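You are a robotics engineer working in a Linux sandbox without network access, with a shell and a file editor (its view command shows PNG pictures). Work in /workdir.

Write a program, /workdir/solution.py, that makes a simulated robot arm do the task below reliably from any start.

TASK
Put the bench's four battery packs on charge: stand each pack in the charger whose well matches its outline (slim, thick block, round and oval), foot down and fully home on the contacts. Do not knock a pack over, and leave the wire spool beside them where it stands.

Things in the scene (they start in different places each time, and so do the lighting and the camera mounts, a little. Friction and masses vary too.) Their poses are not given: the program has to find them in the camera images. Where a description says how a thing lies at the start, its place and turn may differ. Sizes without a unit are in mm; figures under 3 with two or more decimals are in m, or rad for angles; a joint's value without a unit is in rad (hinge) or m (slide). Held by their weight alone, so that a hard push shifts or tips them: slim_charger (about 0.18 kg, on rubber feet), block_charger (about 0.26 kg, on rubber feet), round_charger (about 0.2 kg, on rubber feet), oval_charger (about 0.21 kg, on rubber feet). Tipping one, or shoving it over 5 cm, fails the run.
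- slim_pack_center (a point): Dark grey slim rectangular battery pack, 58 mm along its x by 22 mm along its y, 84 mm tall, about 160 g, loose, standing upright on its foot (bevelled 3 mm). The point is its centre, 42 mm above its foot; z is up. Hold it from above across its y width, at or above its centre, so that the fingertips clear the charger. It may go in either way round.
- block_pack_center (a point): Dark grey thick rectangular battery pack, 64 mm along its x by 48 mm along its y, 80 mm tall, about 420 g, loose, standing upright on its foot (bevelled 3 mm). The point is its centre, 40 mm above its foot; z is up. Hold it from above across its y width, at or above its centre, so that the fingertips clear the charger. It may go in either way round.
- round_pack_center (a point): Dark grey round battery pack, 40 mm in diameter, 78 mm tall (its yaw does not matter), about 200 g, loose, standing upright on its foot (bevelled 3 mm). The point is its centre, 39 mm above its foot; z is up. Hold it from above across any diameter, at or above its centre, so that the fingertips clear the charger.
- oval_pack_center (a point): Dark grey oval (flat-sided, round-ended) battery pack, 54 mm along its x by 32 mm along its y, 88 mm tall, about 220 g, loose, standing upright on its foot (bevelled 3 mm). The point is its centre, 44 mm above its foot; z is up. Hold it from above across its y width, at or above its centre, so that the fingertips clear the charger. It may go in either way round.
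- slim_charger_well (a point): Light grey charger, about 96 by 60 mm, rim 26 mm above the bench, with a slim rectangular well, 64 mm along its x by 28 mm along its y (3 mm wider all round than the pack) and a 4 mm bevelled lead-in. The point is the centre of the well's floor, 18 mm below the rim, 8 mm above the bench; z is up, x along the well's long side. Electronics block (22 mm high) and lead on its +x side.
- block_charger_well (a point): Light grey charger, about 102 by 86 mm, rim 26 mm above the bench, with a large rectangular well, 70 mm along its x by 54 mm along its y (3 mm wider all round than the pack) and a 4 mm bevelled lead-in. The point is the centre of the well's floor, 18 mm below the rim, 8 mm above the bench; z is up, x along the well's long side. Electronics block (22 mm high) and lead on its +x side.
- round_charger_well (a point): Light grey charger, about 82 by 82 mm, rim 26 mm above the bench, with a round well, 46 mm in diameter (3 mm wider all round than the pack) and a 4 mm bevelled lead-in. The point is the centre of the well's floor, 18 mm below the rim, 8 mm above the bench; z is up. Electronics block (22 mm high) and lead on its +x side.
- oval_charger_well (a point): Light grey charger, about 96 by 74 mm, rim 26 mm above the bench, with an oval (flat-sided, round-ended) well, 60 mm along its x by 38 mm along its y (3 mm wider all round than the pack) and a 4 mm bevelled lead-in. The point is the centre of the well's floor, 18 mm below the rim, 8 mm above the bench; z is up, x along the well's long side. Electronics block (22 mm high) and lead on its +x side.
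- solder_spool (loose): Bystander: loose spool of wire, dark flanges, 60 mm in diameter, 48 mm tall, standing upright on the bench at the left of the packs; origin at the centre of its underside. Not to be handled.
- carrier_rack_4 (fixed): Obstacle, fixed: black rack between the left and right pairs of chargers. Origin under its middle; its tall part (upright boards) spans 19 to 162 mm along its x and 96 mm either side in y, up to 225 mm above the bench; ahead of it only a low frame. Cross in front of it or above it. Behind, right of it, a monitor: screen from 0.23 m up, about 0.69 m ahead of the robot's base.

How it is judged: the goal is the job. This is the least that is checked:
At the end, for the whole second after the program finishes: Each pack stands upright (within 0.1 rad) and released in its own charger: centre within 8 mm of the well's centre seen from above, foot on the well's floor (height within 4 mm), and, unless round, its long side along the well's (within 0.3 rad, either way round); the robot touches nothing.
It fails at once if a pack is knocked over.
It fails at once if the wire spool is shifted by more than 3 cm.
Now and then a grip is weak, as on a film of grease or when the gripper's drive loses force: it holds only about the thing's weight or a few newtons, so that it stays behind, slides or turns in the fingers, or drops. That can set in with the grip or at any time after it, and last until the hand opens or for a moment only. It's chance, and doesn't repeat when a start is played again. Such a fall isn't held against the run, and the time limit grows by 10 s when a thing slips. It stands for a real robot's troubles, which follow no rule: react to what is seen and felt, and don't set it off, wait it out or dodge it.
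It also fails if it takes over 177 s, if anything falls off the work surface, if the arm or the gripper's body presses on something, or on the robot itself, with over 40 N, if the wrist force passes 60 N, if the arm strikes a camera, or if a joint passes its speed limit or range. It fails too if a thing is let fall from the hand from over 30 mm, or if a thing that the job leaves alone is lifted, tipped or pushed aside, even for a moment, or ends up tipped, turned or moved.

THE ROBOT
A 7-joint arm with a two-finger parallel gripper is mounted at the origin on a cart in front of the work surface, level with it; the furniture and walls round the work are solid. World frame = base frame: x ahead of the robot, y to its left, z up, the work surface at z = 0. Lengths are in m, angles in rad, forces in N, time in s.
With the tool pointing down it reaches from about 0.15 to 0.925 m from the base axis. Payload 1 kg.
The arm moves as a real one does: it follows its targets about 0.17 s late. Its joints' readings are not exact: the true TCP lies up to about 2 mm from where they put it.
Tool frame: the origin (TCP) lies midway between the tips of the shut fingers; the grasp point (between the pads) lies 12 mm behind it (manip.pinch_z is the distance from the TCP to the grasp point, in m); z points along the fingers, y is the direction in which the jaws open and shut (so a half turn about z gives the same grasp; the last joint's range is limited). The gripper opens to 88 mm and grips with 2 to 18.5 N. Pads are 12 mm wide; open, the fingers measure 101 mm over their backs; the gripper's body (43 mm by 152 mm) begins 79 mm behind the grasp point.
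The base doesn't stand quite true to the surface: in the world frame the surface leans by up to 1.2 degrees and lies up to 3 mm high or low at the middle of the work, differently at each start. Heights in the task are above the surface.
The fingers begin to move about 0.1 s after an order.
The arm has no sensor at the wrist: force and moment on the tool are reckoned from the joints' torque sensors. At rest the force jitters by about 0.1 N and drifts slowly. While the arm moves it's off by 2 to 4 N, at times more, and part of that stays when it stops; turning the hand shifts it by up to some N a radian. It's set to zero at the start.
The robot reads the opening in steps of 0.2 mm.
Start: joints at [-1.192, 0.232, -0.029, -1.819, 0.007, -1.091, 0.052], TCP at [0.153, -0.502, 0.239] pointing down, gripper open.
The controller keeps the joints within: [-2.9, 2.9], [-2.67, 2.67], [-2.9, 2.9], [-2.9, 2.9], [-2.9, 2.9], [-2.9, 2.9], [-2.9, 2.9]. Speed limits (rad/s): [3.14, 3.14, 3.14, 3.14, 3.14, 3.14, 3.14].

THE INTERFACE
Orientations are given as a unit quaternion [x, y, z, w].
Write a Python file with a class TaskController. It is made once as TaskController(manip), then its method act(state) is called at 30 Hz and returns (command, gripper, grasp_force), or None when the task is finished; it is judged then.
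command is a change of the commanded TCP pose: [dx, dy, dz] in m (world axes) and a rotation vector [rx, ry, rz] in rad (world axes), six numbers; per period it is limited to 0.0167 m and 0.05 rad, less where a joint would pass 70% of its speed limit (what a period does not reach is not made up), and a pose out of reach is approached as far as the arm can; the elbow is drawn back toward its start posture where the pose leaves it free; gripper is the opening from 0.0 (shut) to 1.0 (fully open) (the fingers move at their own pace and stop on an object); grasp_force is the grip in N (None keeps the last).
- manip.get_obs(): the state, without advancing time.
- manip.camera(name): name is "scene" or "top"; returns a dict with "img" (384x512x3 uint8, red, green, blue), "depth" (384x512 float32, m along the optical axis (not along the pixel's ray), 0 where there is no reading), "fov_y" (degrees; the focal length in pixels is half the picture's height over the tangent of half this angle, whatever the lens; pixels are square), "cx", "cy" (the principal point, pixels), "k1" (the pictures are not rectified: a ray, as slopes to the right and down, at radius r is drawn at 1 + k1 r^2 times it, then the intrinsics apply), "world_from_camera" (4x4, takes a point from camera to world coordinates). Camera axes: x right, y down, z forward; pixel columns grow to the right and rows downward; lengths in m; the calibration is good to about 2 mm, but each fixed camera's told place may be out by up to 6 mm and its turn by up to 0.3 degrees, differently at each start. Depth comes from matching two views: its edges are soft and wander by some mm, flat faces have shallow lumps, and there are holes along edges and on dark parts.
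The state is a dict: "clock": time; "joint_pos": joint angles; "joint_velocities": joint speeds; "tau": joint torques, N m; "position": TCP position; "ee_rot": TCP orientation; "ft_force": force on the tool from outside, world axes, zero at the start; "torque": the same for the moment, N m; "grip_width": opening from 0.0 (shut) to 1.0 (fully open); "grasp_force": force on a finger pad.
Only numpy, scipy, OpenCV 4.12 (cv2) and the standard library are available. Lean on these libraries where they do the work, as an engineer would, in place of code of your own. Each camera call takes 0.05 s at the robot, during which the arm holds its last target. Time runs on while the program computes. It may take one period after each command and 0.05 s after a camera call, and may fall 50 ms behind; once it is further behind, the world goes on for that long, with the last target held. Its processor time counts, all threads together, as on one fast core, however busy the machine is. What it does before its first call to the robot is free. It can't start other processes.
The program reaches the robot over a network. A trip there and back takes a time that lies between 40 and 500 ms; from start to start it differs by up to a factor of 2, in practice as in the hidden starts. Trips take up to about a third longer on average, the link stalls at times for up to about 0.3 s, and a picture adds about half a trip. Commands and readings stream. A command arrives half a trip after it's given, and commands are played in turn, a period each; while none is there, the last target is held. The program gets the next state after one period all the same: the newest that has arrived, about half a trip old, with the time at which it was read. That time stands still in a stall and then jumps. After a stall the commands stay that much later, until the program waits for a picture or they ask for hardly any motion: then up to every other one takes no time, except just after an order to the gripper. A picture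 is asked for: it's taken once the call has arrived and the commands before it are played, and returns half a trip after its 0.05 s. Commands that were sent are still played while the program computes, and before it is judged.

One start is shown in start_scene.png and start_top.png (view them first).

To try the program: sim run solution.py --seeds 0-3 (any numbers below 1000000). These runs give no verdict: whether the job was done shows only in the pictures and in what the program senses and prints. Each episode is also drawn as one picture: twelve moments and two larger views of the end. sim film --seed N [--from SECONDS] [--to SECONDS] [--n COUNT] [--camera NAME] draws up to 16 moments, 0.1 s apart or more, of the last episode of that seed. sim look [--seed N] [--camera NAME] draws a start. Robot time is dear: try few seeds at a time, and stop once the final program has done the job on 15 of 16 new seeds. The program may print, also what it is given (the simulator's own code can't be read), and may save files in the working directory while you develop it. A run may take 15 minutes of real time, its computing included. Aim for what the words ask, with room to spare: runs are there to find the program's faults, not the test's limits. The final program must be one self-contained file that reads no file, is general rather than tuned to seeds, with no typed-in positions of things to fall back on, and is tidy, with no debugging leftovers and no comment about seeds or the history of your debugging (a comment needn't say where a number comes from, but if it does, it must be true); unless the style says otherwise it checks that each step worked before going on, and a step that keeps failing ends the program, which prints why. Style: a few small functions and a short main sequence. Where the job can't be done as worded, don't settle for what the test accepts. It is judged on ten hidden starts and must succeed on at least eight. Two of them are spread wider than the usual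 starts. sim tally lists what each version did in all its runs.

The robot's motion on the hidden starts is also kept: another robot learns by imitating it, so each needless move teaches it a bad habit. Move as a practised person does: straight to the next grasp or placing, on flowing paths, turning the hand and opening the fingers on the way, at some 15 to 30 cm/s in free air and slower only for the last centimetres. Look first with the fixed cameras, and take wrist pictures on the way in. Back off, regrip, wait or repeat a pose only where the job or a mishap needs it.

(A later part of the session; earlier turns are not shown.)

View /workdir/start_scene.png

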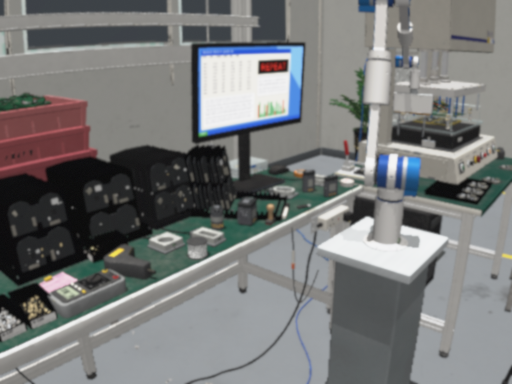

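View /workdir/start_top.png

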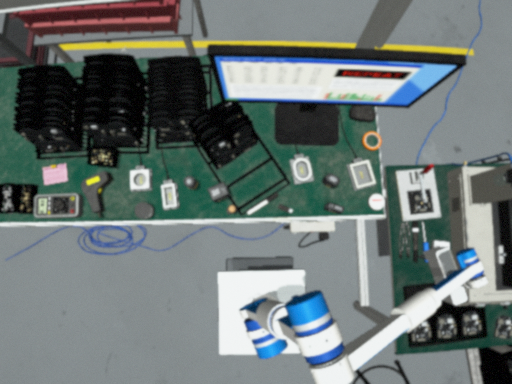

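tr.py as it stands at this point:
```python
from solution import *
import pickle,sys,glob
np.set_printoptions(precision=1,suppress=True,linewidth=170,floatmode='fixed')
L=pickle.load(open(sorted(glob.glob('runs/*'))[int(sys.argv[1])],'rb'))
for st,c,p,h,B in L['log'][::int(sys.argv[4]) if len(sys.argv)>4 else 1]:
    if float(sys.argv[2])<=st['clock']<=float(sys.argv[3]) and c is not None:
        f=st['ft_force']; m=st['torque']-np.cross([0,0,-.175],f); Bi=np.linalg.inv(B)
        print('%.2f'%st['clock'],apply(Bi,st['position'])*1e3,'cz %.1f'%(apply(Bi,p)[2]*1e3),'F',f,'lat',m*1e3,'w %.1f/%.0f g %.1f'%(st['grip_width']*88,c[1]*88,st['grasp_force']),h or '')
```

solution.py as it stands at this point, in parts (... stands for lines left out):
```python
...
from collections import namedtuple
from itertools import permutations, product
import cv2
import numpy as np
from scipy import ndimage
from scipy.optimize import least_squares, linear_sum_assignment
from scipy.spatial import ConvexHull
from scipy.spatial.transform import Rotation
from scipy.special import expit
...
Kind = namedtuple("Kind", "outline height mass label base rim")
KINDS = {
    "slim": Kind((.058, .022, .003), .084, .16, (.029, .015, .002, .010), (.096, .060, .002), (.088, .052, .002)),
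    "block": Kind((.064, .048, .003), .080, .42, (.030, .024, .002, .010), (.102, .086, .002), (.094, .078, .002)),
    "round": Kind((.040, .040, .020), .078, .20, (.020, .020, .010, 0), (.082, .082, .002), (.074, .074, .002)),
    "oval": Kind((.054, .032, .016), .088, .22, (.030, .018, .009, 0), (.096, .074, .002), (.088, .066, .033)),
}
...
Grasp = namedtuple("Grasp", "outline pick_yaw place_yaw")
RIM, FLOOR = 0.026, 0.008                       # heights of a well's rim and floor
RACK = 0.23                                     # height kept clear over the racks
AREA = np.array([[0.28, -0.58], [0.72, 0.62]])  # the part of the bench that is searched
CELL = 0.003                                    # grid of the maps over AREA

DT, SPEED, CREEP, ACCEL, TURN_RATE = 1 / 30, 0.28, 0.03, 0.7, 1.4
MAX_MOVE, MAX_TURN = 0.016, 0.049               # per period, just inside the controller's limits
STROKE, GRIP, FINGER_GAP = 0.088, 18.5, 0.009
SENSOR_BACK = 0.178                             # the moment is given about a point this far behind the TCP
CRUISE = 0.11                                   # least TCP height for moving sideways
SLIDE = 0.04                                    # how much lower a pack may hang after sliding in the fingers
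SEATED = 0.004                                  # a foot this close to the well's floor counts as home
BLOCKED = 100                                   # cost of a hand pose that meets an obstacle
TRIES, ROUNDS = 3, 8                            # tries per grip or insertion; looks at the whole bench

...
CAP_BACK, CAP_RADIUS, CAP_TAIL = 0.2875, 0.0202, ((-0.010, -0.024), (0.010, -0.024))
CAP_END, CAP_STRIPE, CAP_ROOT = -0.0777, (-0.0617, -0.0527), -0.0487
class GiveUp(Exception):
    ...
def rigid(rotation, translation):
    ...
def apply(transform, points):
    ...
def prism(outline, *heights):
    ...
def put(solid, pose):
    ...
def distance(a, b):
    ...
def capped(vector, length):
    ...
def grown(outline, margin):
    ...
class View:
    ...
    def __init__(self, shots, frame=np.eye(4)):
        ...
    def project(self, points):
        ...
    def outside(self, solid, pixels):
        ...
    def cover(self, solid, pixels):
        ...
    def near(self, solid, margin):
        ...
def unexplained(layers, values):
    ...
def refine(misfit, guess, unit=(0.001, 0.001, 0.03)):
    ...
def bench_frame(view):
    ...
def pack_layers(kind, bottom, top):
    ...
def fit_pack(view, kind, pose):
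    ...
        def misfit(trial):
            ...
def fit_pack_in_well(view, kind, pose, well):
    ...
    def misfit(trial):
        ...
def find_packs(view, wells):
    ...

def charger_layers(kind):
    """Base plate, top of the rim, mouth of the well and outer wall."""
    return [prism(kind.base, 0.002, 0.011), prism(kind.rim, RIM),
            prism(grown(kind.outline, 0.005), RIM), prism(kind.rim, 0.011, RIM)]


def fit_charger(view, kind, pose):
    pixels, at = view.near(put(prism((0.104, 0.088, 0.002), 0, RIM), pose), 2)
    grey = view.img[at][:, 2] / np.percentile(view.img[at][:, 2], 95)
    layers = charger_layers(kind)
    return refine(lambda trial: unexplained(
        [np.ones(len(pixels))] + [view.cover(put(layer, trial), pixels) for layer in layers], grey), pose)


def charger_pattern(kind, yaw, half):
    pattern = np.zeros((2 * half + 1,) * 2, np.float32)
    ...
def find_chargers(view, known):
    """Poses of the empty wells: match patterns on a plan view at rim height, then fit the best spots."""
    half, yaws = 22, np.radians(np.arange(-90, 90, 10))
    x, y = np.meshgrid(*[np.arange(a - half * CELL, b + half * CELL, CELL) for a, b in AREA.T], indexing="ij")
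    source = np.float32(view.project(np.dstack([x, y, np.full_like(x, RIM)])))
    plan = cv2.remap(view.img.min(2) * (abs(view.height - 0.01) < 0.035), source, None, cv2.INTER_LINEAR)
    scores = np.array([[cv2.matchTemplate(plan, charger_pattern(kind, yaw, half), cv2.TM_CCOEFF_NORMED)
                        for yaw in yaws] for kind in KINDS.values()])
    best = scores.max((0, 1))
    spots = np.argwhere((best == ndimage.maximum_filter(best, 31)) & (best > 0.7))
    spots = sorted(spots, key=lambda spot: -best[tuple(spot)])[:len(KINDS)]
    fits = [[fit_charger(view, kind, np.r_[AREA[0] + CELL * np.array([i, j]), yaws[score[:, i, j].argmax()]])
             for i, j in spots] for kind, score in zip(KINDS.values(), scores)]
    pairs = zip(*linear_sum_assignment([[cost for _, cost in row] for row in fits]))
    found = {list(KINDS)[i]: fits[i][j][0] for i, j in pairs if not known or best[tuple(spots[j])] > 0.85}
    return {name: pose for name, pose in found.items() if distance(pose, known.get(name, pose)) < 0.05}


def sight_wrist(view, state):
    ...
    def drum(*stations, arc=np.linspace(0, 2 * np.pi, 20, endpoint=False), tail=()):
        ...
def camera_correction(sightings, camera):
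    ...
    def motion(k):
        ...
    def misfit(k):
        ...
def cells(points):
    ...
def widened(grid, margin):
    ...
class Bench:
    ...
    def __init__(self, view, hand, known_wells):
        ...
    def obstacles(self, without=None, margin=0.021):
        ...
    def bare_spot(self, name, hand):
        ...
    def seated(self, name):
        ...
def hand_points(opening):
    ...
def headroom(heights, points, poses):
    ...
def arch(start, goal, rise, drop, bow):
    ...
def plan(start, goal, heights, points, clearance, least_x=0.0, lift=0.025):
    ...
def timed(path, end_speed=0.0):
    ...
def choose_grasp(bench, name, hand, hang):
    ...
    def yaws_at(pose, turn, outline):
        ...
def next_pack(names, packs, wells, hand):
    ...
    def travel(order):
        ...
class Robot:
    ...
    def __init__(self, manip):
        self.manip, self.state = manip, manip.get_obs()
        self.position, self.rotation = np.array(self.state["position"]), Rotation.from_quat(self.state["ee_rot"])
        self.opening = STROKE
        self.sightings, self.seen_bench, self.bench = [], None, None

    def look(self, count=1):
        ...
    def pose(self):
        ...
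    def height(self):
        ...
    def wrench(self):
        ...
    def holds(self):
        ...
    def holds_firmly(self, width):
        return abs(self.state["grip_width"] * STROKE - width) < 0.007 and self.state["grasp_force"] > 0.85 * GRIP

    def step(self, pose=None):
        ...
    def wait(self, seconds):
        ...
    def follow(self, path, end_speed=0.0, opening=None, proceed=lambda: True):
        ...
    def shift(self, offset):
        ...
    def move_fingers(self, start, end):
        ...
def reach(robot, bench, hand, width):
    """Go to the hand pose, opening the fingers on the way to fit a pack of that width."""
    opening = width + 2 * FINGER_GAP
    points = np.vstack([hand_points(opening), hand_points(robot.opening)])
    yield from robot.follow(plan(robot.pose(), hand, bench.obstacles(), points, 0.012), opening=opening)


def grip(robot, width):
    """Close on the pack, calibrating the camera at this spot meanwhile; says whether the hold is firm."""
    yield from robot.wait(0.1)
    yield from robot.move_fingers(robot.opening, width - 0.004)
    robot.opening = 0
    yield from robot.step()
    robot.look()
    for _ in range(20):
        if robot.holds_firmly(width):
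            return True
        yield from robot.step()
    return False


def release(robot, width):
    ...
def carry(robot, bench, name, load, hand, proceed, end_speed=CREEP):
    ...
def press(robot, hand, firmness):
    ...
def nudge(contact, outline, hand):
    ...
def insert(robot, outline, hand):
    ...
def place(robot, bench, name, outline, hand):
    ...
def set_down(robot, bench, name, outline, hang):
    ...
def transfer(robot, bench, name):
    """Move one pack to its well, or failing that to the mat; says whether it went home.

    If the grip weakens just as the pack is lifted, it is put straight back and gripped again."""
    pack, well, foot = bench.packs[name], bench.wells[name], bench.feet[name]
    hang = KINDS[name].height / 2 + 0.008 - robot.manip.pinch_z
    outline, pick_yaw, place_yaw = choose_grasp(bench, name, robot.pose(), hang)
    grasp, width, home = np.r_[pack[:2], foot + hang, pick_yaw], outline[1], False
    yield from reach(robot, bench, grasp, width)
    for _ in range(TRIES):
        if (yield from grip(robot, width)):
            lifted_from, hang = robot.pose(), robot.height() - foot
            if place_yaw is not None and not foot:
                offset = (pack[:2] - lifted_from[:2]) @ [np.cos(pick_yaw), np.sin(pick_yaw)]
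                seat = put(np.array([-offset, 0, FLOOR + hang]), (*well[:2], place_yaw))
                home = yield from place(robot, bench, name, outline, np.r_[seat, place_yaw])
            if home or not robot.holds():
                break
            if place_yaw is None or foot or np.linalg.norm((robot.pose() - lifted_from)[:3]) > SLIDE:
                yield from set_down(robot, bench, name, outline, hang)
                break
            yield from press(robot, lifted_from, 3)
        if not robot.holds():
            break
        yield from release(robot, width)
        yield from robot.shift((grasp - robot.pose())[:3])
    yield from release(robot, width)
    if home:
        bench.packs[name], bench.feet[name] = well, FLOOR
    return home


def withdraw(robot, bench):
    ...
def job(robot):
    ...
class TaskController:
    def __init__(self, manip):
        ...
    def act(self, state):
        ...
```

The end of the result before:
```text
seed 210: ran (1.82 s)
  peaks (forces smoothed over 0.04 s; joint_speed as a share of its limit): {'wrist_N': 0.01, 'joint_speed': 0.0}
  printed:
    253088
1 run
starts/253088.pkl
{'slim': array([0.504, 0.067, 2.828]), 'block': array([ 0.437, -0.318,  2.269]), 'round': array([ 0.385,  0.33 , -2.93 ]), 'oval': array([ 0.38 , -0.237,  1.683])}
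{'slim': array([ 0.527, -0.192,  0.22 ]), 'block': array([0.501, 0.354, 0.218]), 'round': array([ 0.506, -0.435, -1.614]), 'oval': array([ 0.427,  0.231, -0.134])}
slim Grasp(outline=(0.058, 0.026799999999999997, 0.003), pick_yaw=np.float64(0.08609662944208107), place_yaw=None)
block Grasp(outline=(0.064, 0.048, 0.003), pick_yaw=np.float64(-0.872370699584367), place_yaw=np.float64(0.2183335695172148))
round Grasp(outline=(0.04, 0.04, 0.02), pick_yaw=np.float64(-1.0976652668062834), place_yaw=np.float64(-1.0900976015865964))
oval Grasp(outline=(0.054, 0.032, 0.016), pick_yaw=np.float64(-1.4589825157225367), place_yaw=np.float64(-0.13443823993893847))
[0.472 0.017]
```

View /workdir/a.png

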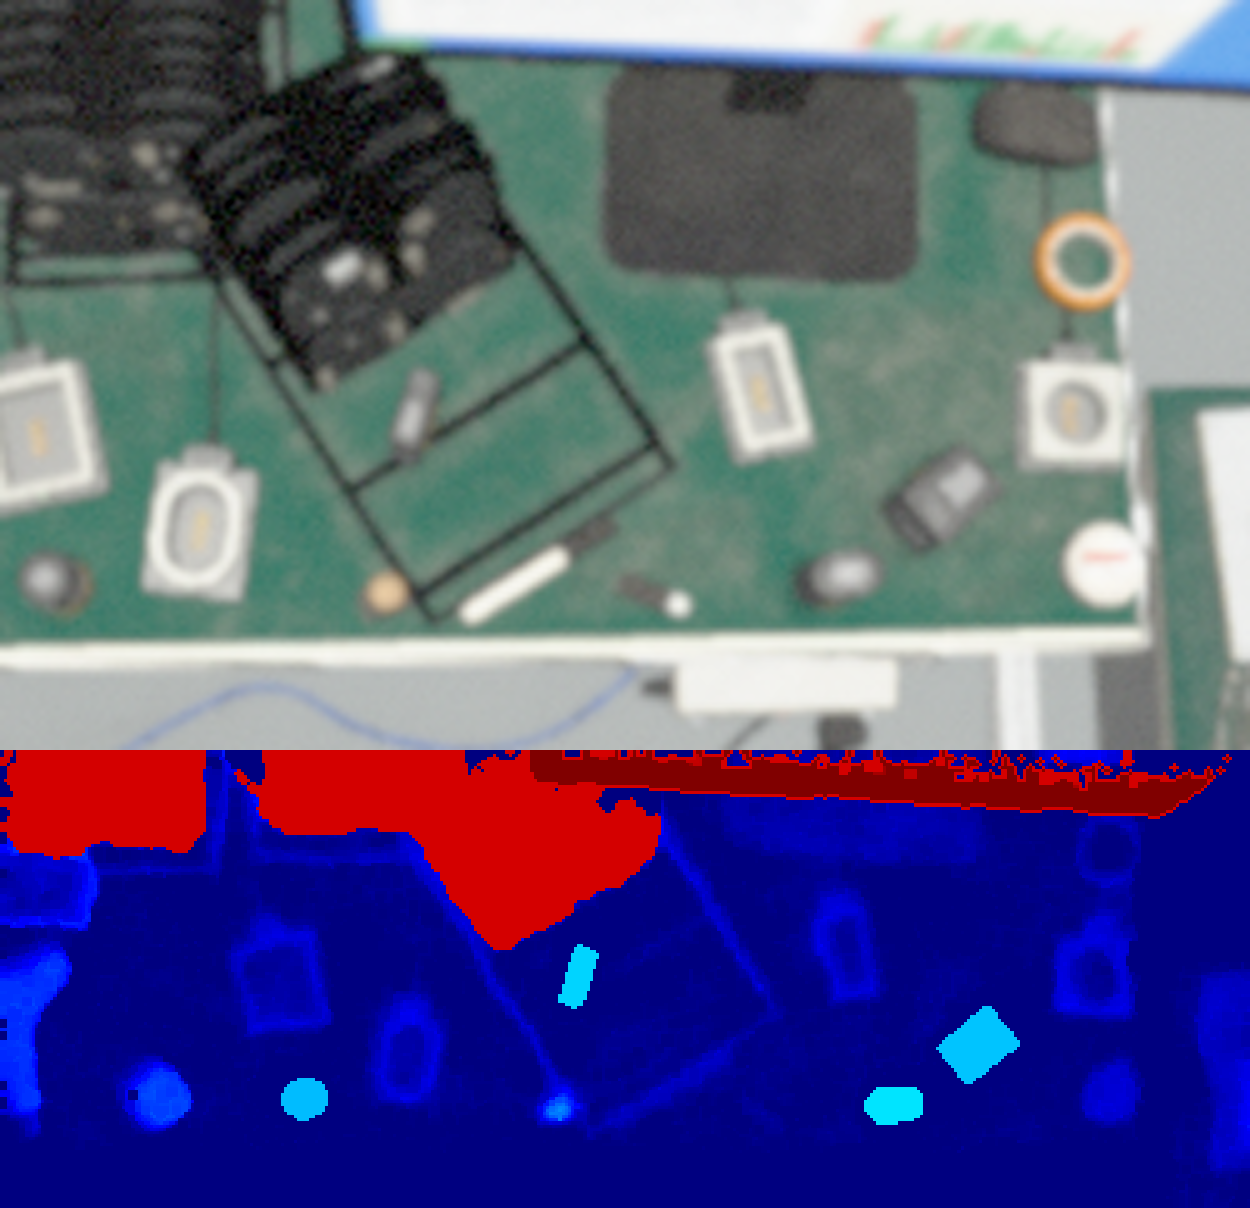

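```bash
cd /workdir && (cat dev.py; cat <<'E'
ROUNDS=3
_cg=choose_grasp
def choose_grasp(b,n,h,hang):
    g=_cg(b,n,h,hang); print(n,b.packs[n].round(3),g); return g
E
) > dev2.py; sim run dev2.py --seeds 210
```

```text
seed 210: ran (50.14 s, 1.64 s of it while the program computed)
  peaks (forces smoothed over 0.04 s; joint_speed as a share of its limit): {'wrist_N': 21.27, 'joint_speed': 0.29}
  printed:
    {'slim': [-23.2, 259.4, 0.0], 'block': [-63.0, -671.7, 0.0], 'round': [-120.6, 765.2, 0.0], 'oval': [-47.7, -468.4, 0.0]}
    oval [ 0.38  -0.237  1.683] Grasp(outline=(0.054, 0.032, 0.016), pick_yaw=np.float64(-1.4589825157225367), place_yaw=np.float64(-0.13443823993893847))
    8.7 press 9 left -0.5
    slim [0.504 0.067 2.828] Grasp(outline=(0.058, 0.026799999999999997, 0.003), pick_yaw=np.float64(0.08609662944208107), place_yaw=None)
    18.9 press 3 left -0.0
    The slim pack is not home; looking again.
    {'slim': [-55.0, 208.4, 0.0], 'block': [-63.1, -671.6, 0.0], 'round': [-120.5, 764.8, 0.0], 'oval': [1.1, 0.7, 8.8]}
    slim [ 0.472  0.016 -3.109] Grasp(outline=(0.058, 0.022, 0.003), pick_yaw=np.float64(0.032388989610885766), place_yaw=np.float64(0.219499208286919))
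    27.8 press 9 left 0.2
    block [ 0.437 -0.318  2.27 ] Grasp(outline=(0.064, 0.048, 0.003), pick_yaw=np.float64(-0.8720889760239392), place_yaw=np.float64(0.21848735330560687))
    35.9 press 9 left 0.1
    round [0.385 0.33  3.028] Grasp(outline=(0.04, 0.04, 0.02), pick_yaw=np.float64(0.1482709380430811), place_yaw=np.float64(0.21686506871676814))
    43.3 press 9 left 12.2
      nudge [-0.1  3. ] Fz 20.1
    45.2 press 9 left 0.2
    {'slim': [-0.2, -0.8, 8.0], 'block': [-0.1, 0.1, 8.0], 'round': [-0.1, 4.5, 8.0], 'oval': [1.1, 0.7, 8.8]}
    All four packs are seen home.
    end 47.5
seed 210 drawn, picture: /workdir/pics/film_75_210.png
1 run
```

```bash
cd /workdir && python - <<'E'
import cv2,numpy as np
im=cv2.imread('pics/film_73_210.png')
g=lambda a:np.uint8((a/255)**.6*255)
top=cv2.resize(g(im[830:950,220:380]),None,fx=4,fy=4,interpolation=cv2.INTER_CUBIC)
sc=cv2.resize(g(im[850:970,800:960]),None,fx=4,fy=4,interpolation=cv2.INTER_CUBIC)
t=[cv2.resize(g(im[r*225+75:r*225+155,c*300+100:c*300+180]),None,fx=4,fy=4,interpolation=cv2.INTER_CUBIC) for r in range(3) for c in range(4)]
cv2.imwrite('a.png',np.vstack([np.hstack([top,sc])]+[np.hstack(t[i:i+4]) for i in (0,4,8)]))
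E
python tr.py -1 8.5 27 6
```

View /workdir/a.png

```text
8.58 [427.8 230.9  49.9] cz 46.3 F [-1.5 -1.3 -1.1] lat [ 326.4 -139.8  418.6] w 31.8/0 g 18.4 
8.78 [428.0 230.9  48.9] cz 47.9 F [-5.2 -2.6 10.0] lat [ 350.9 -115.9  486.6] w 31.8/40 g 18.4 
8.99 [428.0 230.9  48.9] cz 50.4 F [-4.9 -3.0  7.5] lat [ 314.0 -138.7  460.2] w 32.1/50 g 4.2 
9.19 [428.2 231.3  48.0] cz 72.4 F [-1.8 -0.8  0.6] lat [ 235.3 -185.9  386.9] w 45.4/50 g 0.0 
9.39 [427.0 230.4  53.5] cz 116.4 F [-1.7  0.4 -0.6] lat [-100.0 -272.7  224.2] w 49.9/50 g 0.0 
9.59 [427.6 230.6  84.0] cz 137.9 F [-2.0  0.2 -1.7] lat [-263.5 -469.4  316.8] w 50.0/45 g 0.0 
9.79 [430.4 227.8 122.8] cz 146.5 F [-2.2  0.1  0.1] lat [ -54.5 -355.3  366.9] w 49.7/45 g 0.0 
9.99 [442.7 200.9 139.9] cz 155.2 F [-1.6  0.8 -0.9] lat [-255.2 -337.9  164.6] w 44.8/45 g 0.0 
10.19 [464.4 154.0 149.0] cz 158.8 F [-2.4 -0.3 -0.1] lat [  23.8 -367.5  415.9] w 44.8/45 g 0.0 
10.38 [485.0 110.1 157.6] cz 135.3 F [-1.5 -0.2  0.7] lat [ 103.6 -139.4  226.2] w 44.8/45 g 0.0 
10.59 [500.6  76.8 155.9] cz 84.7 F [-3.4  0.2 -0.4] lat [-121.6 -573.4  376.0] w 44.8/45 g 0.0 
10.78 [505.5  69.7 126.3] cz 48.1 F [-2.4 -0.5  0.2] lat [  39.9 -378.9  365.2] w 44.8/45 g 0.0 
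10.98 [504.9  68.8  77.9] cz 38.5 F [-1.7  0.3  0.4] lat [  37.4 -149.9  187.2] w 44.8/45 g 0.0 
11.18 [504.3  67.7  47.5] cz 38.5 F [-2.2  0.5  0.7] lat [  53.0 -156.9  194.9] w 44.8/34 g 0.0 
11.39 [504.6  67.3  40.1] cz 38.7 F [-2.5  0.2  0.1] lat [ -22.7 -339.1  288.3] w 43.1/0 g 0.0 
11.87 [504.4  67.3  39.4] cz 38.7 F [-2.6  0.7  4.2] lat [-157.3 -410.5  268.3] w 27.6/0 g 14.1 
12.07 [504.4  67.3  39.3] cz 38.7 F [-2.5  0.7  5.6] lat [-153.4 -417.6  269.5] w 27.8/0 g 14.1 
12.28 [504.4  67.3  39.3] cz 38.7 F [-2.5  0.7  5.6] lat [-154.5 -415.8  282.9] w 27.8/0 g 14.1 
12.47 [504.4  67.3  39.3] cz 38.7 F [-2.6  0.7  5.7] lat [-144.4 -421.5  278.1] w 27.8/42 g 14.1 
12.68 [503.9  67.4  38.7] cz 38.5 F [-2.2  0.6  0.4] lat [ -52.4 -285.1  234.1] w 31.3/45 g 0.0 
12.88 [503.4  67.4  38.1] cz 38.5 F [-2.5  0.8  0.6] lat [ -26.4 -273.8  222.4] w 44.1/28 g 0.0 
13.36 [503.5  67.3  37.9] cz 38.1 F [-2.3  0.5  0.2] lat [  24.1 -241.2  255.7] w 27.5/0 g 14.3 
13.55 [503.5  67.3  37.9] cz 38.1 F [-2.4  0.6  0.1] lat [  17.6 -249.4  251.6] w 27.5/0 g 14.3 
13.76 [503.3  67.1  37.9] cz 38.1 F [-2.3  0.6 -0.8] lat [  10.0 -239.9  249.1] w 27.5/0 g 14.4 
13.95 [503.1  67.1  37.9] cz 38.1 F [-2.5  0.6 -1.0] lat [  19.3 -257.0  238.6] w 27.5/30 g 14.4 
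14.16 [503.1  67.1  38.1] cz 38.3 F [-2.7  0.6 -1.1] lat [ -13.8 -308.8  264.4] w 27.5/45 g 14.4 
14.36 [504.1  67.3  38.6] cz 38.5 F [-2.2  0.6  0.4] lat [ -33.5 -251.0  216.0] w 36.5/39 g 0.0 
14.55 [504.0  67.4  38.6] cz 38.5 F [-2.2  0.4  0.3] lat [ -24.1 -293.0  228.9] w 44.7/23 g 0.0 
15.03 [504.0  67.3  38.5] cz 38.3 F [-2.0  0.3 -0.1] lat [ -32.4 -265.6  231.6] w 27.1/0 g 14.4 
15.22 [504.0  67.3  38.5] cz 38.3 F [-2.0  0.2 -0.2] lat [ -33.2 -271.5  234.2] w 27.3/0 g 14.4 
15.43 [503.7  67.4  38.5] cz 47.7 F [-2.1  0.2  0.2] lat [ -35.3 -308.7  237.1] w 22.2/0 g 17.9 
15.63 [502.5  67.2  38.8] cz 83.5 F [-1.8  0.5 -2.0] lat [ -60.0 -258.3  169.2] w 22.2/0 g 17.9 
15.83 [501.6  66.9  56.1] cz 136.2 F [-2.2  0.9 -2.3] lat [-187.1 -407.1  147.2] w 22.2/0 g 17.9 
16.03 [502.7  67.3  98.5] cz 168.8 F [-2.1 -0.2 -2.3] lat [ -34.6 -403.1  328.7] w 22.2/0 g 17.9 
16.23 [503.5  67.4 144.9] cz 167.9 F [-1.8 -0.5 -1.4] lat [  65.6 -283.4  332.3] w 22.2/0 g 17.9 
16.43 [502.0  65.4 169.6] cz 137.1 F [-2.1  0.1 -2.0] lat [-104.7 -408.1  287.8] w 22.2/0 g 17.9 
16.63 [495.3  53.5 160.9] cz 97.7 F [-2.1  0.5 -0.6] lat [  -1.6 -244.6  236.8] w 22.2/0 g 17.9 
16.82 [481.9  32.5 127.9] cz 78.5 F [-1.2 -1.5 -0.8] lat [312.6 -42.8 326.7] w 22.2/0 g 17.9 
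17.03 [472.3  18.6  92.5] cz 72.5 F [-1.9  0.2 -1.1] lat [  80.0 -127.3  199.9] w 22.2/0 g 17.9 
17.23 [472.0  16.4  78.2] cz 66.5 F [-1.7  0.6 -1.1] lat [   0.5 -145.3  152.6] w 22.2/0 g 17.9 
17.43 [472.2  16.3  71.6] cz 60.5 F [-1.6 -0.0 -0.1] lat [214.7   5.3 218.1] w 22.2/0 g 17.9 
17.63 [472.1  16.8  65.2] cz 54.5 F [-1.4 -0.4 -0.6] lat [194.0 -59.5 249.9] w 22.2/0 g 17.9 
17.83 [472.0  16.9  59.1] cz 48.5 F [-2.4 -0.9 -0.8] lat [ 241.9 -232.7  480.4] w 22.2/0 g 17.9 
18.02 [472.0  16.9  53.3] cz 43.8 F [-2.4 -0.2 -1.7] lat [  17.9 -370.0  346.4] w 22.2/0 g 17.9 
18.23 [471.9  16.9  47.2] cz 41.3 F [-1.5 -0.3 -1.2] lat [ 108.7 -152.3  258.4] w 22.2/0 g 17.9 
18.43 [471.9  16.9  43.2] cz 39.3 F [-1.5 -0.6 -1.4] lat [  98.7 -181.1  292.6] w 22.2/0 g 17.9 
18.63 [472.0  17.0  40.9] cz 37.3 F [-0.8 -0.1 -1.3] lat [ 70.1 -65.3 120.5] w 22.2/0 g 17.9 
18.82 [472.0  17.0  39.0] cz 35.3 F [-0.8  0.3 -1.1] lat [ 28.6 -32.0  59.8] w 22.2/0 g 17.9 
19.02 [472.3  16.9  38.5] cz 37.5 F [-4.9  0.6 13.9] lat [ 46.2 -43.4  78.7] w 22.2/39 g 17.9 
19.23 [473.0  17.1  37.9] cz 43.9 F [-1.1  0.4  0.1] lat [   8.8 -110.6  123.6] w 25.2/45 g 0.0 
19.43 [471.9  17.0  37.7] cz 76.4 F [-0.7  0.3  0.2] lat [-10.0 -60.8  60.1] w 43.1/45 g 0.0 
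19.63 [470.0  17.0  50.1] cz 119.7 F [-1.0  0.2 -1.2] lat [-156.7 -283.6  100.8] w 44.8/45 g 0.0 
19.83 [471.3  17.3  88.6] cz 132.0 F [-1.8  0.7 -0.4] lat [-175.8 -336.6  159.2] w 44.8/45 g 0.0 
20.03 [466.9  17.5 123.6] cz 127.3 F [-1.4 -0.4  1.1] lat [ 139.1 -100.3  276.5] w 44.8/45 g 0.0 
20.22 [441.9  17.2 130.6] cz 121.5 F [-0.1 -0.4 -0.1] lat [ 44.9 -52.8 132.4] w 44.8/45 g 0.0 
20.43 [387.0  17.2 126.3] cz 115.7 F [-1.7 -0.1 -0.3] lat [ -39.7 -322.2  247.6] w 44.8/45 g 0.0 
20.62 [333.9  17.2 121.0] cz 111.4 F [-1.3 -0.3  0.2] lat [  72.5 -159.7  241.4] w 44.8/45 g 0.0 
20.83 [277.2  16.4 115.3] cz 110.0 F [-1.6 -0.7  0.5] lat [ 173.9 -154.7  268.1] w 44.8/45 g 0.0 
21.01 [244.1  16.1 111.8] cz 110.0 F [-1.7 -0.1 -0.4] lat [ -39.3 -298.6  184.2] w 44.8/45 g 0.0 
22.32 [229.8  16.6 109.9] cz 110.0 F [-1.7 -0.0  0.4] lat [  62.4 -191.5  227.2] w 44.8/45 g 0.0 
22.52 [229.9  16.3 109.8] cz 110.6 F [-1.6 -0.0  0.9] lat [113.4 -98.2 199.5] w 44.8/40 g 0.0 
22.72 [244.0  16.9 110.3] cz 111.3 F [-2.7 -0.2  0.2] lat [  50.0 -377.3  364.1] w 41.0/40 g 0.0 
22.92 [282.7  17.2 111.2] cz 112.1 F [-2.1 -0.7  0.2] lat [ 115.8 -286.4  360.7] w 40.0/40 g 0.0 
23.12 [339.3  17.3 112.0] cz 112.9 F [-1.2  0.6  0.7] lat [ 11.1 -69.0 110.6] w 40.0/40 g 0.0 
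23.32 [394.9  15.6 112.6] cz 105.9 F [-1.8 -1.1 -0.3] lat [ 141.0 -285.6  409.1] w 40.0/40 g 0.0 
23.52 [444.7  15.4 112.1] cz 69.8 F [-0.7  0.2  0.7] lat [ 19.0 -52.9 116.5] w 40.0/40 g 0.0 
23.72 [467.9  15.6  98.3] cz 42.2 F [-2.6 -0.6  0.9] lat [ 168.6 -312.5  495.8] w 40.0/40 g 0.0 
23.92 [473.0  15.7  63.3] cz 38.5 F [-1.4  0.6 -0.5] lat [-136.5 -250.0  123.8] w 40.0/40 g 0.0 
24.12 [472.1  15.8  41.9] cz 38.5 F [-0.7 -0.7  0.8] lat [249.8  54.6 208.6] w 40.0/24 g 0.0 
24.65 [472.3  16.4  39.1] cz 42.3 F [-1.5 -0.2  2.7] lat [164.6 -22.0 201.3] w 21.9/0 g 18.4 
24.86 [472.3  16.4  39.1] cz 69.4 F [-0.9 -0.0  3.0] lat [177.0 -19.5 195.0] w 21.9/0 g 18.4 
25.06 [468.6  15.9  47.0] cz 103.1 F [-1.9 -0.5 -2.5] lat [  40.1 -304.0  321.9] w 21.9/0 g 18.4 
25.26 [470.8  16.0  80.4] cz 107.8 F [-2.0 -0.2 -2.3] lat [ -83.2 -435.0  314.6] w 21.9/0 g 18.4 
25.45 [475.2   4.6 103.6] cz 104.8 F [-1.9  1.0 -1.5] lat [-156.5 -318.7  170.9] w 21.9/0 g 18.4 
25.65 [485.7 -34.4 107.3] cz 101.8 F [-1.9  0.9 -0.9] lat [ -28.3 -169.6  137.3] w 21.9/0 g 18.4 
25.86 [499.8 -89.8 104.6] cz 98.0 F [-2.0  0.8 -1.7] lat [-106.6 -282.0  142.8] w 21.9/0 g 18.4 
26.06 [ 513.3 -143.2  101.6] cz 79.5 F [-2.6 -0.1 -1.5] lat [  18.3 -365.3  308.5] w 21.9/0 g 18.4 
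26.26 [ 523.0 -181.3   94.0] cz 70.1 F [-1.4  0.3 -1.2] lat [ -75.2 -189.2   38.4] w 21.9/0 g 18.4 
26.46 [ 525.9 -191.0   76.7] cz 64.1 F [-1.2 -0.4 -1.5] lat [ 100.8 -125.6  188.1] w 21.9/0 g 18.4 
26.66 [ 527.6 -191.7   69.4] cz 58.1 F [-1.0  0.0 -1.1] lat [ 60.6 -67.0 122.5] w 21.9/0 g 18.4 
26.85 [ 527.2 -191.8   63.2] cz 53.0 F [-1.7  0.5 -1.1] lat [ -19.2 -161.5  117.4] w 21.9/0 g 18.4
```

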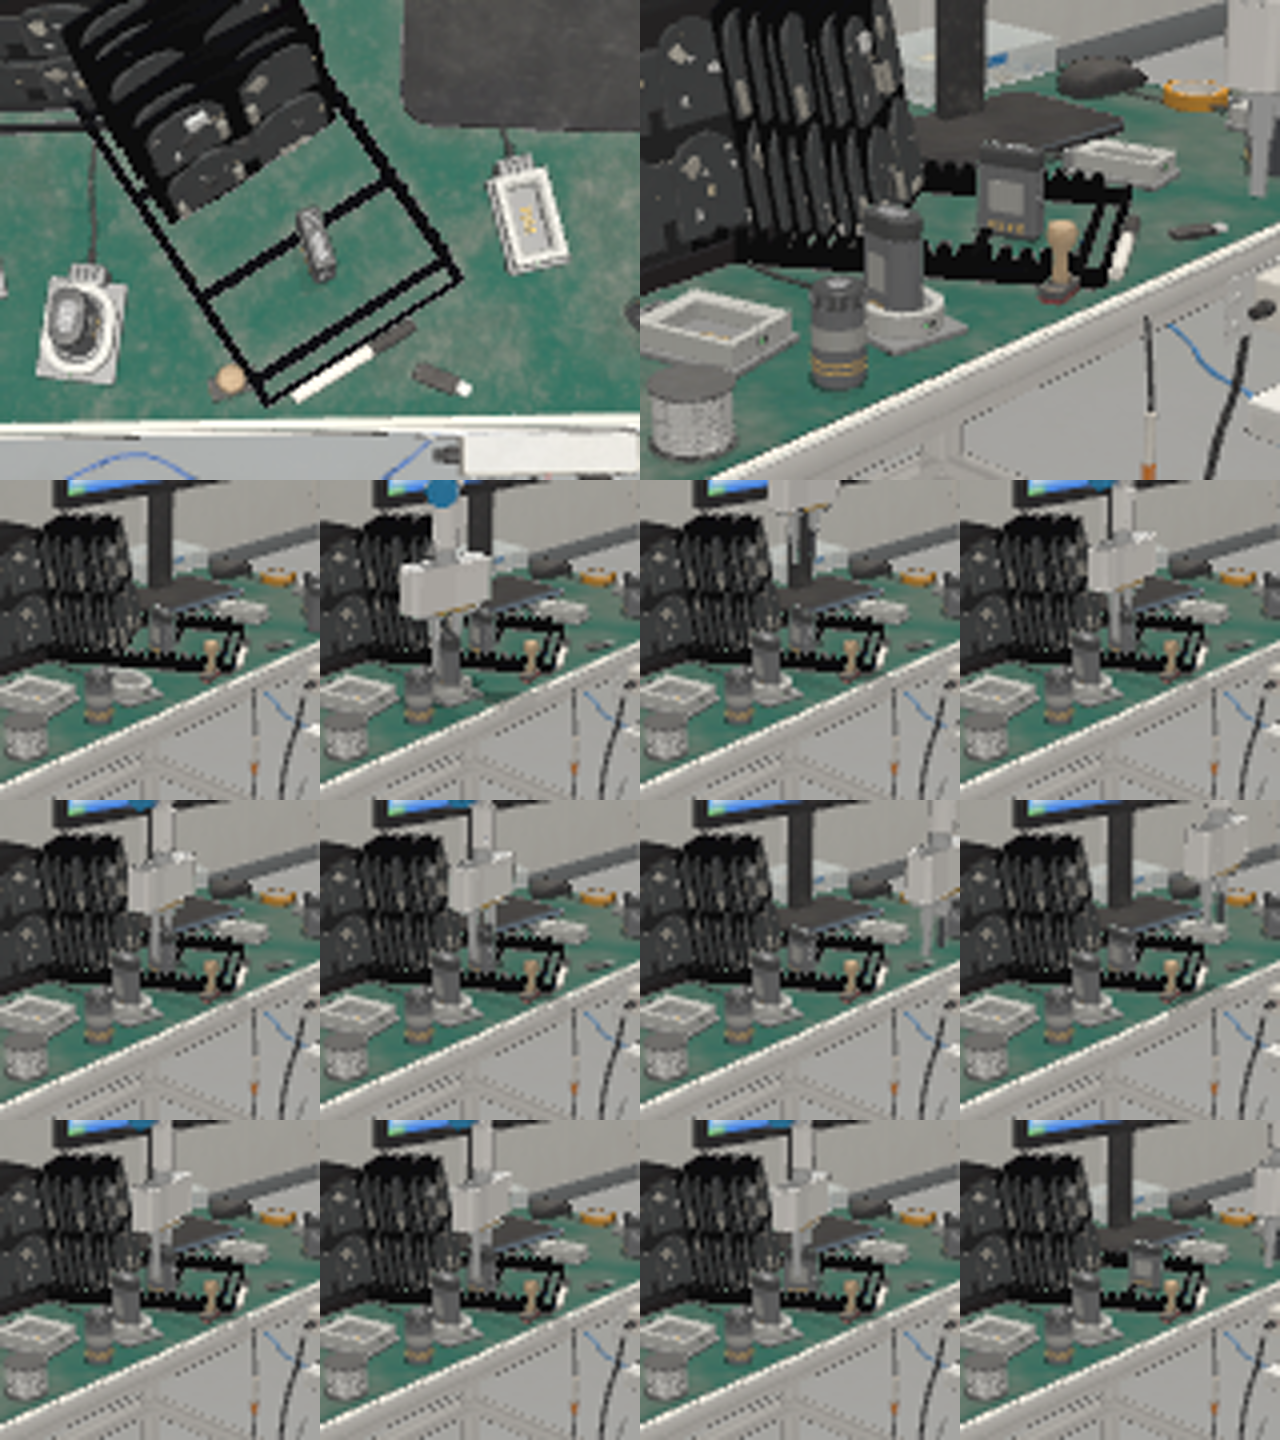

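```bash
cd /workdir && python - <<'E'
import pickle,glob,numpy as np
np.set_printoptions(precision=1,suppress=True,linewidth=200)
for f in sorted(glob.glob('runs/*')):
    log=pickle.load(open(f,'rb'))['log']
    g=np.array([s['grasp_force'] for s,*_ in log]); w=np.array([s['grip_width']*88 for s,*_ in log])
    for i in range(5,len(g)-14):
        if g[i-1]>15.7>g[i] and log[i][1] is not None and log[i][1][1]==0: print(f[5:9],round(log[i][0]['clock'],1),'w',w[i].round(1),g[i-2:i+14])
    print(f[5:9],'plateaus',sorted({round(float(g[i])) for i in range(len(g)-6) if np.ptp(g[i:i+6])<.3 and g[i]>0.2}))
E
```

```text
r000 plateaus [18, 19]
r001 plateaus [18, 19]
r002 plateaus [18, 19]
r003 plateaus [18, 19]
r004 plateaus [18, 19]
r005 plateaus [18, 19]
r006 26.4 w 39.6 [18.5 18.5  9.3  6.9  6.5  6.4  6.3  6.3  6.3  6.3  6.3  6.3  6.3  6.3  6.3  6.3]
r006 plateaus [6, 18]
r007 plateaus [18]
r008 plateaus [18, 19]
r009 plateaus [18, 19]
r010 plateaus [16, 18, 19]
r011 plateaus [0, 18, 19]
r012 plateaus [18, 19]
r013 9.3 w 31.8 [18.5 18.5 14.3  8.6  8.   7.8  7.8  7.8  7.8  7.8  7.8 18.5 18.5 18.5 18.5 18.5]
r013 plateaus [8, 18, 19]
r014 13.2 w 21.9 [18.5 18.5  8.3  6.   5.2  5.   5.   5.   5.   5.   5.  18.5 18.5 18.5 18.5 18.5]
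r014 21.9 w 21.9 [18.4 18.4  9.7  8.1  7.3  6.9  6.9  6.9  6.9  6.9 18.5 18.5 18.5 18.5 18.5 18.5]
r014 plateaus [0, 5, 18, 19]
r015 plateaus [18, 19]
r016 16.9 w 63.8 [18.5 16.3 12.9 12.2 12.1 12.1 12.  12.  12.  12.  12.  12.  12.  12.  12.  12. ]
r016 plateaus [12, 18, 19]
r017 plateaus [18, 19]
r018 26.7 w 21.9 [18.4 16.1 14.6 14.2 14.2 14.1 14.1 14.1 14.1 14.1 14.1 18.5 18.5 18.5 18.5 18.5]
r018 plateaus [14, 18, 19]
r019 plateaus [18, 19]
r020 plateaus [18, 19]
r021 plateaus [18, 19]
r022 plateaus [18, 19]
r023 plateaus [18, 19]
r024 plateaus [18, 19]
r025 plateaus [18, 19]
r026 17.2 w 47.8 [18.5 18.5 12.4  9.6  8.6  8.5  8.5  8.4  8.4  8.4  8.4  8.4  8.4  8.4  8.4  8.4]
r026 plateaus [8, 9, 18]
r027 plateaus [14, 18, 19]
```

```bash
cd /workdir && python - <<'E'
s=open('solution.py').read()
def r(a,b):
    global s
    assert s.count(a)==1,a
    s=s.replace(a,b)
r("""SENSOR_BACK =""","""FIRM, FIRM_ASKEW = 0.85 * GRIP, 0.6 * GRIP      # least pad force of a sound grip, square on and askew
SENSOR_BACK =""")
r("""        self.opening = STROKE
""","""        self.opening, self.firm = STROKE, FIRM
""")
r("""self.state["grasp_force"] > 0.85 * GRIP""","""self.state["grasp_force"] > self.firm""")
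r('''def grip(robot, width):
    """Close on the pack, calibrating the camera at this spot meanwhile; says whether the hold is firm."""
''','''def grip(robot, width, may_be_askew):
    """Close on the pack, calibrating the camera at this spot meanwhile; says whether the hold is firm.

    A pack that stays askew between the pads presses on them with only part of the grip."""
''')
r("""    robot.opening = 0
""","""    robot.opening, robot.firm = 0, FIRM
""")
r("""        yield from robot.step()
    return False
""","""        yield from robot.step()
    if may_be_askew:
        robot.firm = FIRM_ASKEW
    return robot.holds_firmly(width)
""")
r("""    for _ in range(TRIES):
        if (yield from grip(robot, width)):""","""    for attempt in range(TRIES):
        if (yield from grip(robot, width, may_be_askew=place_yaw is None or attempt > 0)):""")
open('solution.py','w').write(s)
E
cat solution.py hook.py > dev.py; sim run dev.py --seeds 210; python tr.py -1 11 14.5 4
```

```text
seed 210: ran (47.15 s, 1.7 s of it while the program computed)
  peaks (forces smoothed over 0.04 s; joint_speed as a share of its limit): {'wrist_N': 24.43, 'joint_speed': 0.35}
  printed:
    {'slim': [-23.2, 259.4, 0.0], 'block': [-63.0, -671.7, 0.0], 'round': [-120.6, 765.2, 0.0], 'oval': [-47.7, -468.4, 0.0]}
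    8.7 press 9 left -0.1
    15.9 press 3 left 0.0
    The slim pack is not home; looking again.
    {'slim': [-55.0, 209.0, 0.0], 'block': [-62.9, -671.8, 0.0], 'round': [-120.6, 765.5, 0.0], 'oval': [1.1, 0.7, 8.0]}
    24.8 press 9 left 0.1
    32.9 press 9 left 0.3
    40.4 press 9 left 11.5
      nudge [-0.5  3. ] Fz 20.8
    42.2 press 9 left -0.6
    {'slim': [-0.7, -1.2, 8.0], 'block': [-0.5, 0.2, 8.0], 'round': [-1.8, 5.3, 8.0], 'oval': [1.0, 0.6, 8.3]}
    All four packs are seen home.
    end 44.5
seed 210 drawn, picture: /workdir/pics/film_76_210.png
1 run
11.10 [504.5  68.1  58.0] cz 38.5 F [-2.0  0.3 -0.2] lat [ -24.2 -273.3  217.6] w 44.8/42 g 0.0 
11.23 [504.2  67.5  44.5] cz 38.5 F [-2.3  0.2 -0.3] lat [ -58.7 -341.1  281.8] w 44.8/31 g 0.0 
11.37 [504.1  67.3  40.3] cz 38.5 F [-2.4  0.4  0.2] lat [ -35.8 -321.6  272.4] w 44.5/0 g 0.0 
11.78 [504.5  67.4  39.5] cz 38.8 F [-2.6  0.7  3.2] lat [-146.0 -404.5  279.2] w 27.6/0 g 14.1 
11.92 [504.5  67.4  39.5] cz 38.8 F [-2.7  0.8  4.8] lat [-169.7 -427.0  279.4] w 27.6/0 g 14.1 
12.05 [504.5  67.4  39.5] cz 38.8 F [-2.6  0.8  5.7] lat [-171.5 -421.3  259.8] w 27.6/0 g 14.1 
12.18 [504.5  67.4  39.5] cz 38.8 F [-2.4  0.7  5.7] lat [-161.7 -411.6  273.5] w 27.6/0 g 14.1 
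12.31 [504.5  67.4  39.5] cz 38.8 F [-2.5  0.7  5.7] lat [-144.1 -415.3  280.1] w 27.6/0 g 14.1 
12.44 [504.5  67.4  39.5] cz 45.1 F [-2.6  0.7  5.7] lat [-150.1 -439.8  279.2] w 27.6/0 g 14.1 
12.58 [504.5  67.4  39.5] cz 63.5 F [-2.5  0.7  5.0] lat [-156.8 -430.4  267.8] w 27.6/0 g 14.1 
12.72 [502.4  67.3  39.9] cz 94.3 F [-3.7  0.6 -1.4] lat [ -42.7 -418.6  333.3] w 27.6/0 g 14.2 
12.84 [500.6  67.0  48.9] cz 130.8 F [-1.9  0.3 -2.1] lat [ -39.9 -263.9  173.5] w 27.6/0 g 14.2 
12.98 [502.1  67.2  74.2] cz 158.0 F [-2.2 -0.2 -2.2] lat [  13.6 -352.4  355.2] w 27.6/0 g 14.2 
13.11 [502.6  67.3 105.1] cz 172.4 F [-2.0 -0.0 -1.2] lat [  47.6 -246.1  242.2] w 27.6/0 g 14.2 
13.25 [503.5  67.4 139.7] cz 169.0 F [-1.3 -0.2 -1.0] lat [  62.2 -154.3  195.6] w 27.6/0 g 14.2 
13.38 [503.1  66.7 161.9] cz 151.7 F [-1.1  0.8 -1.7] lat [-203.9 -253.0   44.3] w 27.6/0 g 14.2 
13.52 [501.4  63.5 170.0] cz 124.6 F [-0.7  1.2 -1.0] lat [-105.7 -155.2  121.0] w 27.6/0 g 14.3 
13.64 [496.4  55.3 162.9] cz 99.1 F [-2.3  0.8 -1.1] lat [ -91.4 -332.2  234.0] w 27.6/0 g 14.2 
13.78 [487.7  41.4 142.8] cz 83.1 F [-1.3  1.1 -0.9] lat [ -94.6 -123.0   36.0] w 27.6/0 g 14.2 
13.92 [477.2  25.8 115.1] cz 77.5 F [-2.8 -0.2 -1.2] lat [  62.7 -315.9  340.6] w 27.6/0 g 14.2 
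14.04 [472.5  19.1  94.7] cz 73.5 F [-1.7  0.2 -0.9] lat [101.2 -71.4 147.1] w 27.6/0 g 14.2 
14.18 [471.5  17.2  82.5] cz 69.5 F [-2.3  0.2 -2.0] lat [ -44.9 -353.1  286.7] w 27.6/0 g 14.2 
14.32 [472.2  16.9  76.8] cz 65.5 F [-1.4  0.3 -0.9] lat [ 57.4 -88.1 137.6] w 27.6/0 g 14.2 
14.45 [472.2  16.7  72.5] cz 61.5 F [-1.3 -0.2 -1.5] lat [  45.1 -182.4  199.8] w 27.6/0 g 14.2
```

```bash
cd /workdir && cat > y.py <<'E'
from solution import *
import pickle,glob
tiles=[]
for f in sorted(glob.glob('starts/*')):
    sh,o=pickle.load(open(f,'rb')); v=View(sh); v=View(sh,bench_frame(v)); C=find_chargers(v,{})
    for n,p in C.items():
        if p[1]>-.40: continue
        c=view=v.project(np.r_[p[:2],RIM]).astype(int)-22
        im=cv2.resize(np.uint8(v.img[c[1]:c[1]+44,c[0]:c[0]+44]),None,fx=7,fy=7,interpolation=cv2.INTER_CUBIC)
        for l in charger_layers(KINDS[n])[:3]:
            cv2.polylines(im,[cv2.convexHull(np.int32((v.project(put(l,p))-c+.5)*7))],True,(255,0,0))
        cv2.putText(im,f[7:13]+' %.3f'%p[1],(3,15),0,.5,(0,0,255)); tiles.append(im)
tiles+=[tiles[0]*0]*(-len(tiles)%4)
cv2.imwrite('a.png',np.vstack([np.hstack(tiles[i:i+4]) for i in range(0,len(tiles),4)])[...,::-1])
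E
python y.py
```

View /workdir/a.png

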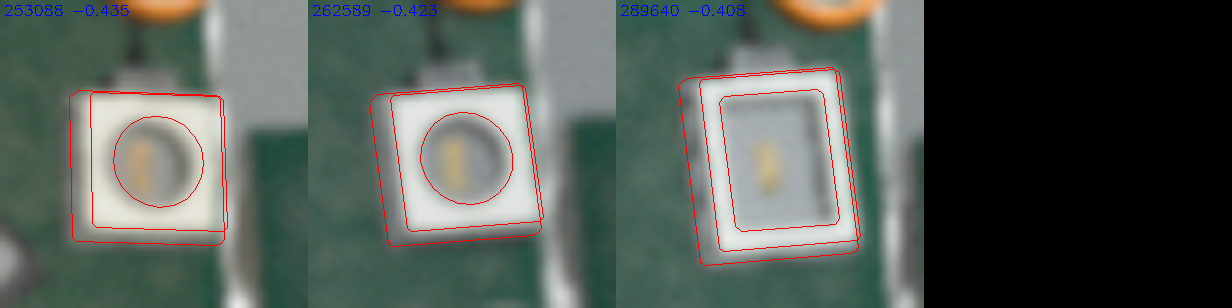

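```bash
cd /workdir && cp solution.py prev.py && python - <<'E'
s=open('solution.py').read()
def r(a,b):
    global s
    assert s.count(a)==1,a
    s=s.replace(a,b)
r('''def fit_charger(view, kind, pose):
    pixels, at = view.near(put(prism((0.104, 0.088, 0.002), 0, RIM), pose), 2)
    grey = view.img[at][:, 2] / np.percentile(view.img[at][:, 2], 95)
    layers = charger_layers(kind)
''','''def fit_charger(view, kind, pose, shun_clutter=False):
    """Pose and cost of the best fit; edges that border on something bright can be left out."""
    pixels, at = view.near(put(prism((0.104, 0.088, 0.002), 0, RIM), pose), 2)
    grey = view.img[at][:, 2] / np.percentile(view.img[at][:, 2], 95)
    layers = charger_layers(kind)
    if shun_clutter:
        clutter = pixels[(view.outside(put(np.vstack(layers), pose), pixels) > 1) & (grey > 0.55)]
        clear = (np.linalg.norm(pixels[:, None] - clutter, axis=2) > 3.5).all(1)
        pixels, grey = pixels[clear], grey[clear]
''')
r('''    return {name: pose for name, pose in found.items() if distance(pose, known.get(name, pose)) < 0.05}
''','''    return {name: fit_charger(view, KINDS[name], pose, shun_clutter=True)[0]
            for name, pose in found.items() if distance(pose, known.get(name, pose)) < 0.05}
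''')
open('solution.py','w').write(s)
E
cat > w.py <<'E'
import solution as S, prev as P, pickle,glob,numpy as np
np.set_printoptions(precision=1,suppress=True,linewidth=190,floatmode='fixed')
A=[]
for f in sorted(glob.glob('starts/*')):
    sh,o=pickle.load(open(f,'rb')); v=S.View(sh); v=S.View(sh,S.bench_frame(v)); a=S.find_chargers(v,{}); b=P.find_chargers(v,{})
    d=np.array([(a[n]-b[n])*[1e3,1e3,57.3] for n in S.KINDS]); A.append(d); print(f[7:13],*d)
print(np.mean(A,0),np.std(A,0))
E
python w.py; python y.py
```

View /workdir/a.png

```text
226926 [-0.6  0.1 -0.3] [-0.6  0.2  0.0] [-0.8  0.3 -0.1] [-0.6  0.1  0.0]
229183 [-0.2  0.1 -0.0] [-0.5 -0.1 -0.0] [-0.1 -0.0 -0.0] [-0.5 -0.1  0.2]
231231 [-0.5  0.0  0.1] [-0.5 -0.1  0.0] [-0.6 -0.1  0.0] [-0.6 -0.2 -0.4]
232545 [-0.2  0.0  0.0] [-0.6 -0.2  0.0] [-0.6  0.0 -0.1] [-0.5  0.2 -0.1]
239671 [-1.0 -0.2 -0.0] [-0.5  0.1 -0.0] [-0.5  0.1 -0.0] [-0.7 -0.1 -0.4]
245329 [-0.6  0.1  0.0] [-0.9 -0.2 -0.1] [-0.8  0.2  0.1] [-0.5  0.2  0.2]
245830 [-0.7  0.3 -0.0] [-0.5  0.2  0.0] [-0.7 -0.2  0.0] [-0.5  0.0  0.2]
249095 [-1.1 -0.2  0.1] [-0.4 -0.1  0.0] [-0.4 -0.1 -0.1] [-0.4  0.0 -0.2]
249319 [-1.2  0.3  0.1] [-0.6 -0.0  0.0] [-0.7 -0.2 -0.0] [-0.4 -0.1 -0.2]
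250837 [-1.3  0.5  0.1] [-0.5  0.0 -0.1] [-0.6  0.2  0.0] [-0.7 -0.0  0.2]
251996 [-1.0  0.3  0.1] [-0.3 -0.0  0.0] [-0.4 -0.0 -0.0] [-0.6 -0.1  0.2]
253088 [-1.0 -0.1  0.0] [-0.6 -0.2  0.0] [-0.9  3.6  0.5] [-0.5  0.0  0.1]
261032 [-0.5 -0.1 -0.0] [-0.4 -0.1  0.0] [-0.4  0.2  0.0] [-0.9 -0.2  0.3]
262589 [-0.5 -0.2 -0.1] [-0.5 -0.2 -0.0] [-0.0  1.0 -0.1] [-0.5  0.2 -0.2]
265219 [-0.7  0.2  0.1] [0.0 0.0 0.0] [-0.6 -0.1 -0.1] [-0.5  0.0  0.2]
266312 [-1.0 -0.2 -0.1] [-0.5  0.0 -0.0] [-0.7 -0.1  0.1] [-0.6  0.1 -0.2]
270796 [-0.7 -0.1 -0.1] [-0.7  0.2  0.1] [-0.4  0.1  0.0] [-0.7  0.1  0.4]
271071 [-0.9 -0.1 -0.0] [-0.5  0.2  0.1] [-0.4  0.0 -0.0] [-0.3 -0.0  0.2]
271136 [-0.2  0.2  0.1] [-0.3 -0.1  0.0] [-0.5 -0.1 -0.0] [-0.4 -0.1  0.1]
276810 [-0.7  0.0 -0.0] [-0.8  0.3  0.1] [-0.5 -0.1  0.0] [-0.5 -0.0 -0.3]
282609 [-0.9  0.3  0.0] [-0.5 -0.1  0.0] [-0.1  0.0  0.0] [-0.3  0.1 -0.2]
285862 [-1.9  0.0 -0.2] [-0.8  0.3 -0.1] [-0.8  0.1 -0.2] [-0.5  0.1 -0.1]
286352 [-0.7 -0.1 -0.1] [-0.4 -0.2 -0.0] [-1.2  0.1 -0.2] [-0.5  0.1  0.1]
289640 [-1.1  0.4  0.0] [-0.4 -0.0 -0.0] [-0.6 -0.0 -0.0] [-0.5  0.1  0.2]
293411 [-1.1  0.0  0.0] [-0.6  0.1  0.0] [-0.5 -0.0  0.1] [-0.6 -0.2 -0.1]
[[-0.8  0.1 -0.0]
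 [-0.5  0.0  0.0]
 [-0.6  0.2 -0.0]
 [-0.5  0.0  0.0]] [[0.4 0.2 0.1]
 [0.2 0.2 0.0]
 [0.3 0.7 0.1]
 [0.1 0.1 0.2]]
```

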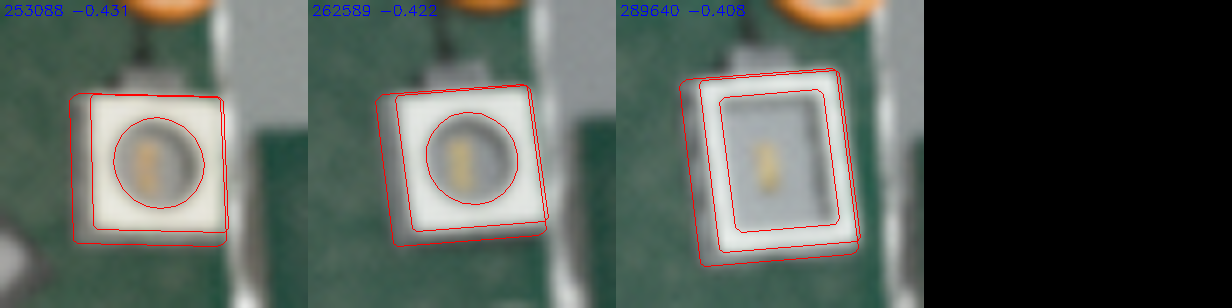

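```bash
cd /workdir && cat solution.py hook.py > dev.py; awk 'length>120{print FNR": "length}' solution.py; sim run solution.py --seeds 212-217 | grep -v drawn
```

```text
seed 212: ran (33.55 s, 0.92 s of it while the program computed)
  peaks (forces smoothed over 0.04 s; joint_speed as a share of its limit): {'wrist_N': 19.14, 'joint_speed': 0.54}
  printed:
    All four packs are seen home.
seed 213: ran (30.14 s, 1.02 s of it while the program computed)
  peaks (forces smoothed over 0.04 s; joint_speed as a share of its limit): {'wrist_N': 13.13, 'joint_speed': 0.47}
  printed:
    All four packs are seen home.
seed 214: ran (48.86 s, 1.26 s of it while the program computed)
  peaks (forces smoothed over 0.04 s; joint_speed as a share of its limit): {'wrist_N': 23.53, 'joint_speed': 0.5}
  printed:
    The block pack is not home; looking again.
    All four packs are seen home.
seed 215: ran (34.29 s, 0.93 s of it while the program computed)
  peaks (forces smoothed over 0.04 s; joint_speed as a share of its limit): {'wrist_N': 17.91, 'joint_speed': 0.46}
  printed:
    All four packs are seen home.
seed 216: ran (34.09 s, 0.86 s of it while the program computed)
  peaks (forces smoothed over 0.04 s; joint_speed as a share of its limit): {'wrist_N': 19.41, 'joint_speed': 0.42}
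  printed:
    All four packs are seen home.
seed 217: ran (35.6 s, 0.9 s of it while the program computed)
  peaks (forces smoothed over 0.04 s; joint_speed as a share of its limit): {'wrist_N': 20.09, 'joint_speed': 0.5}
  printed:
    All four packs are seen home.
6 run
```

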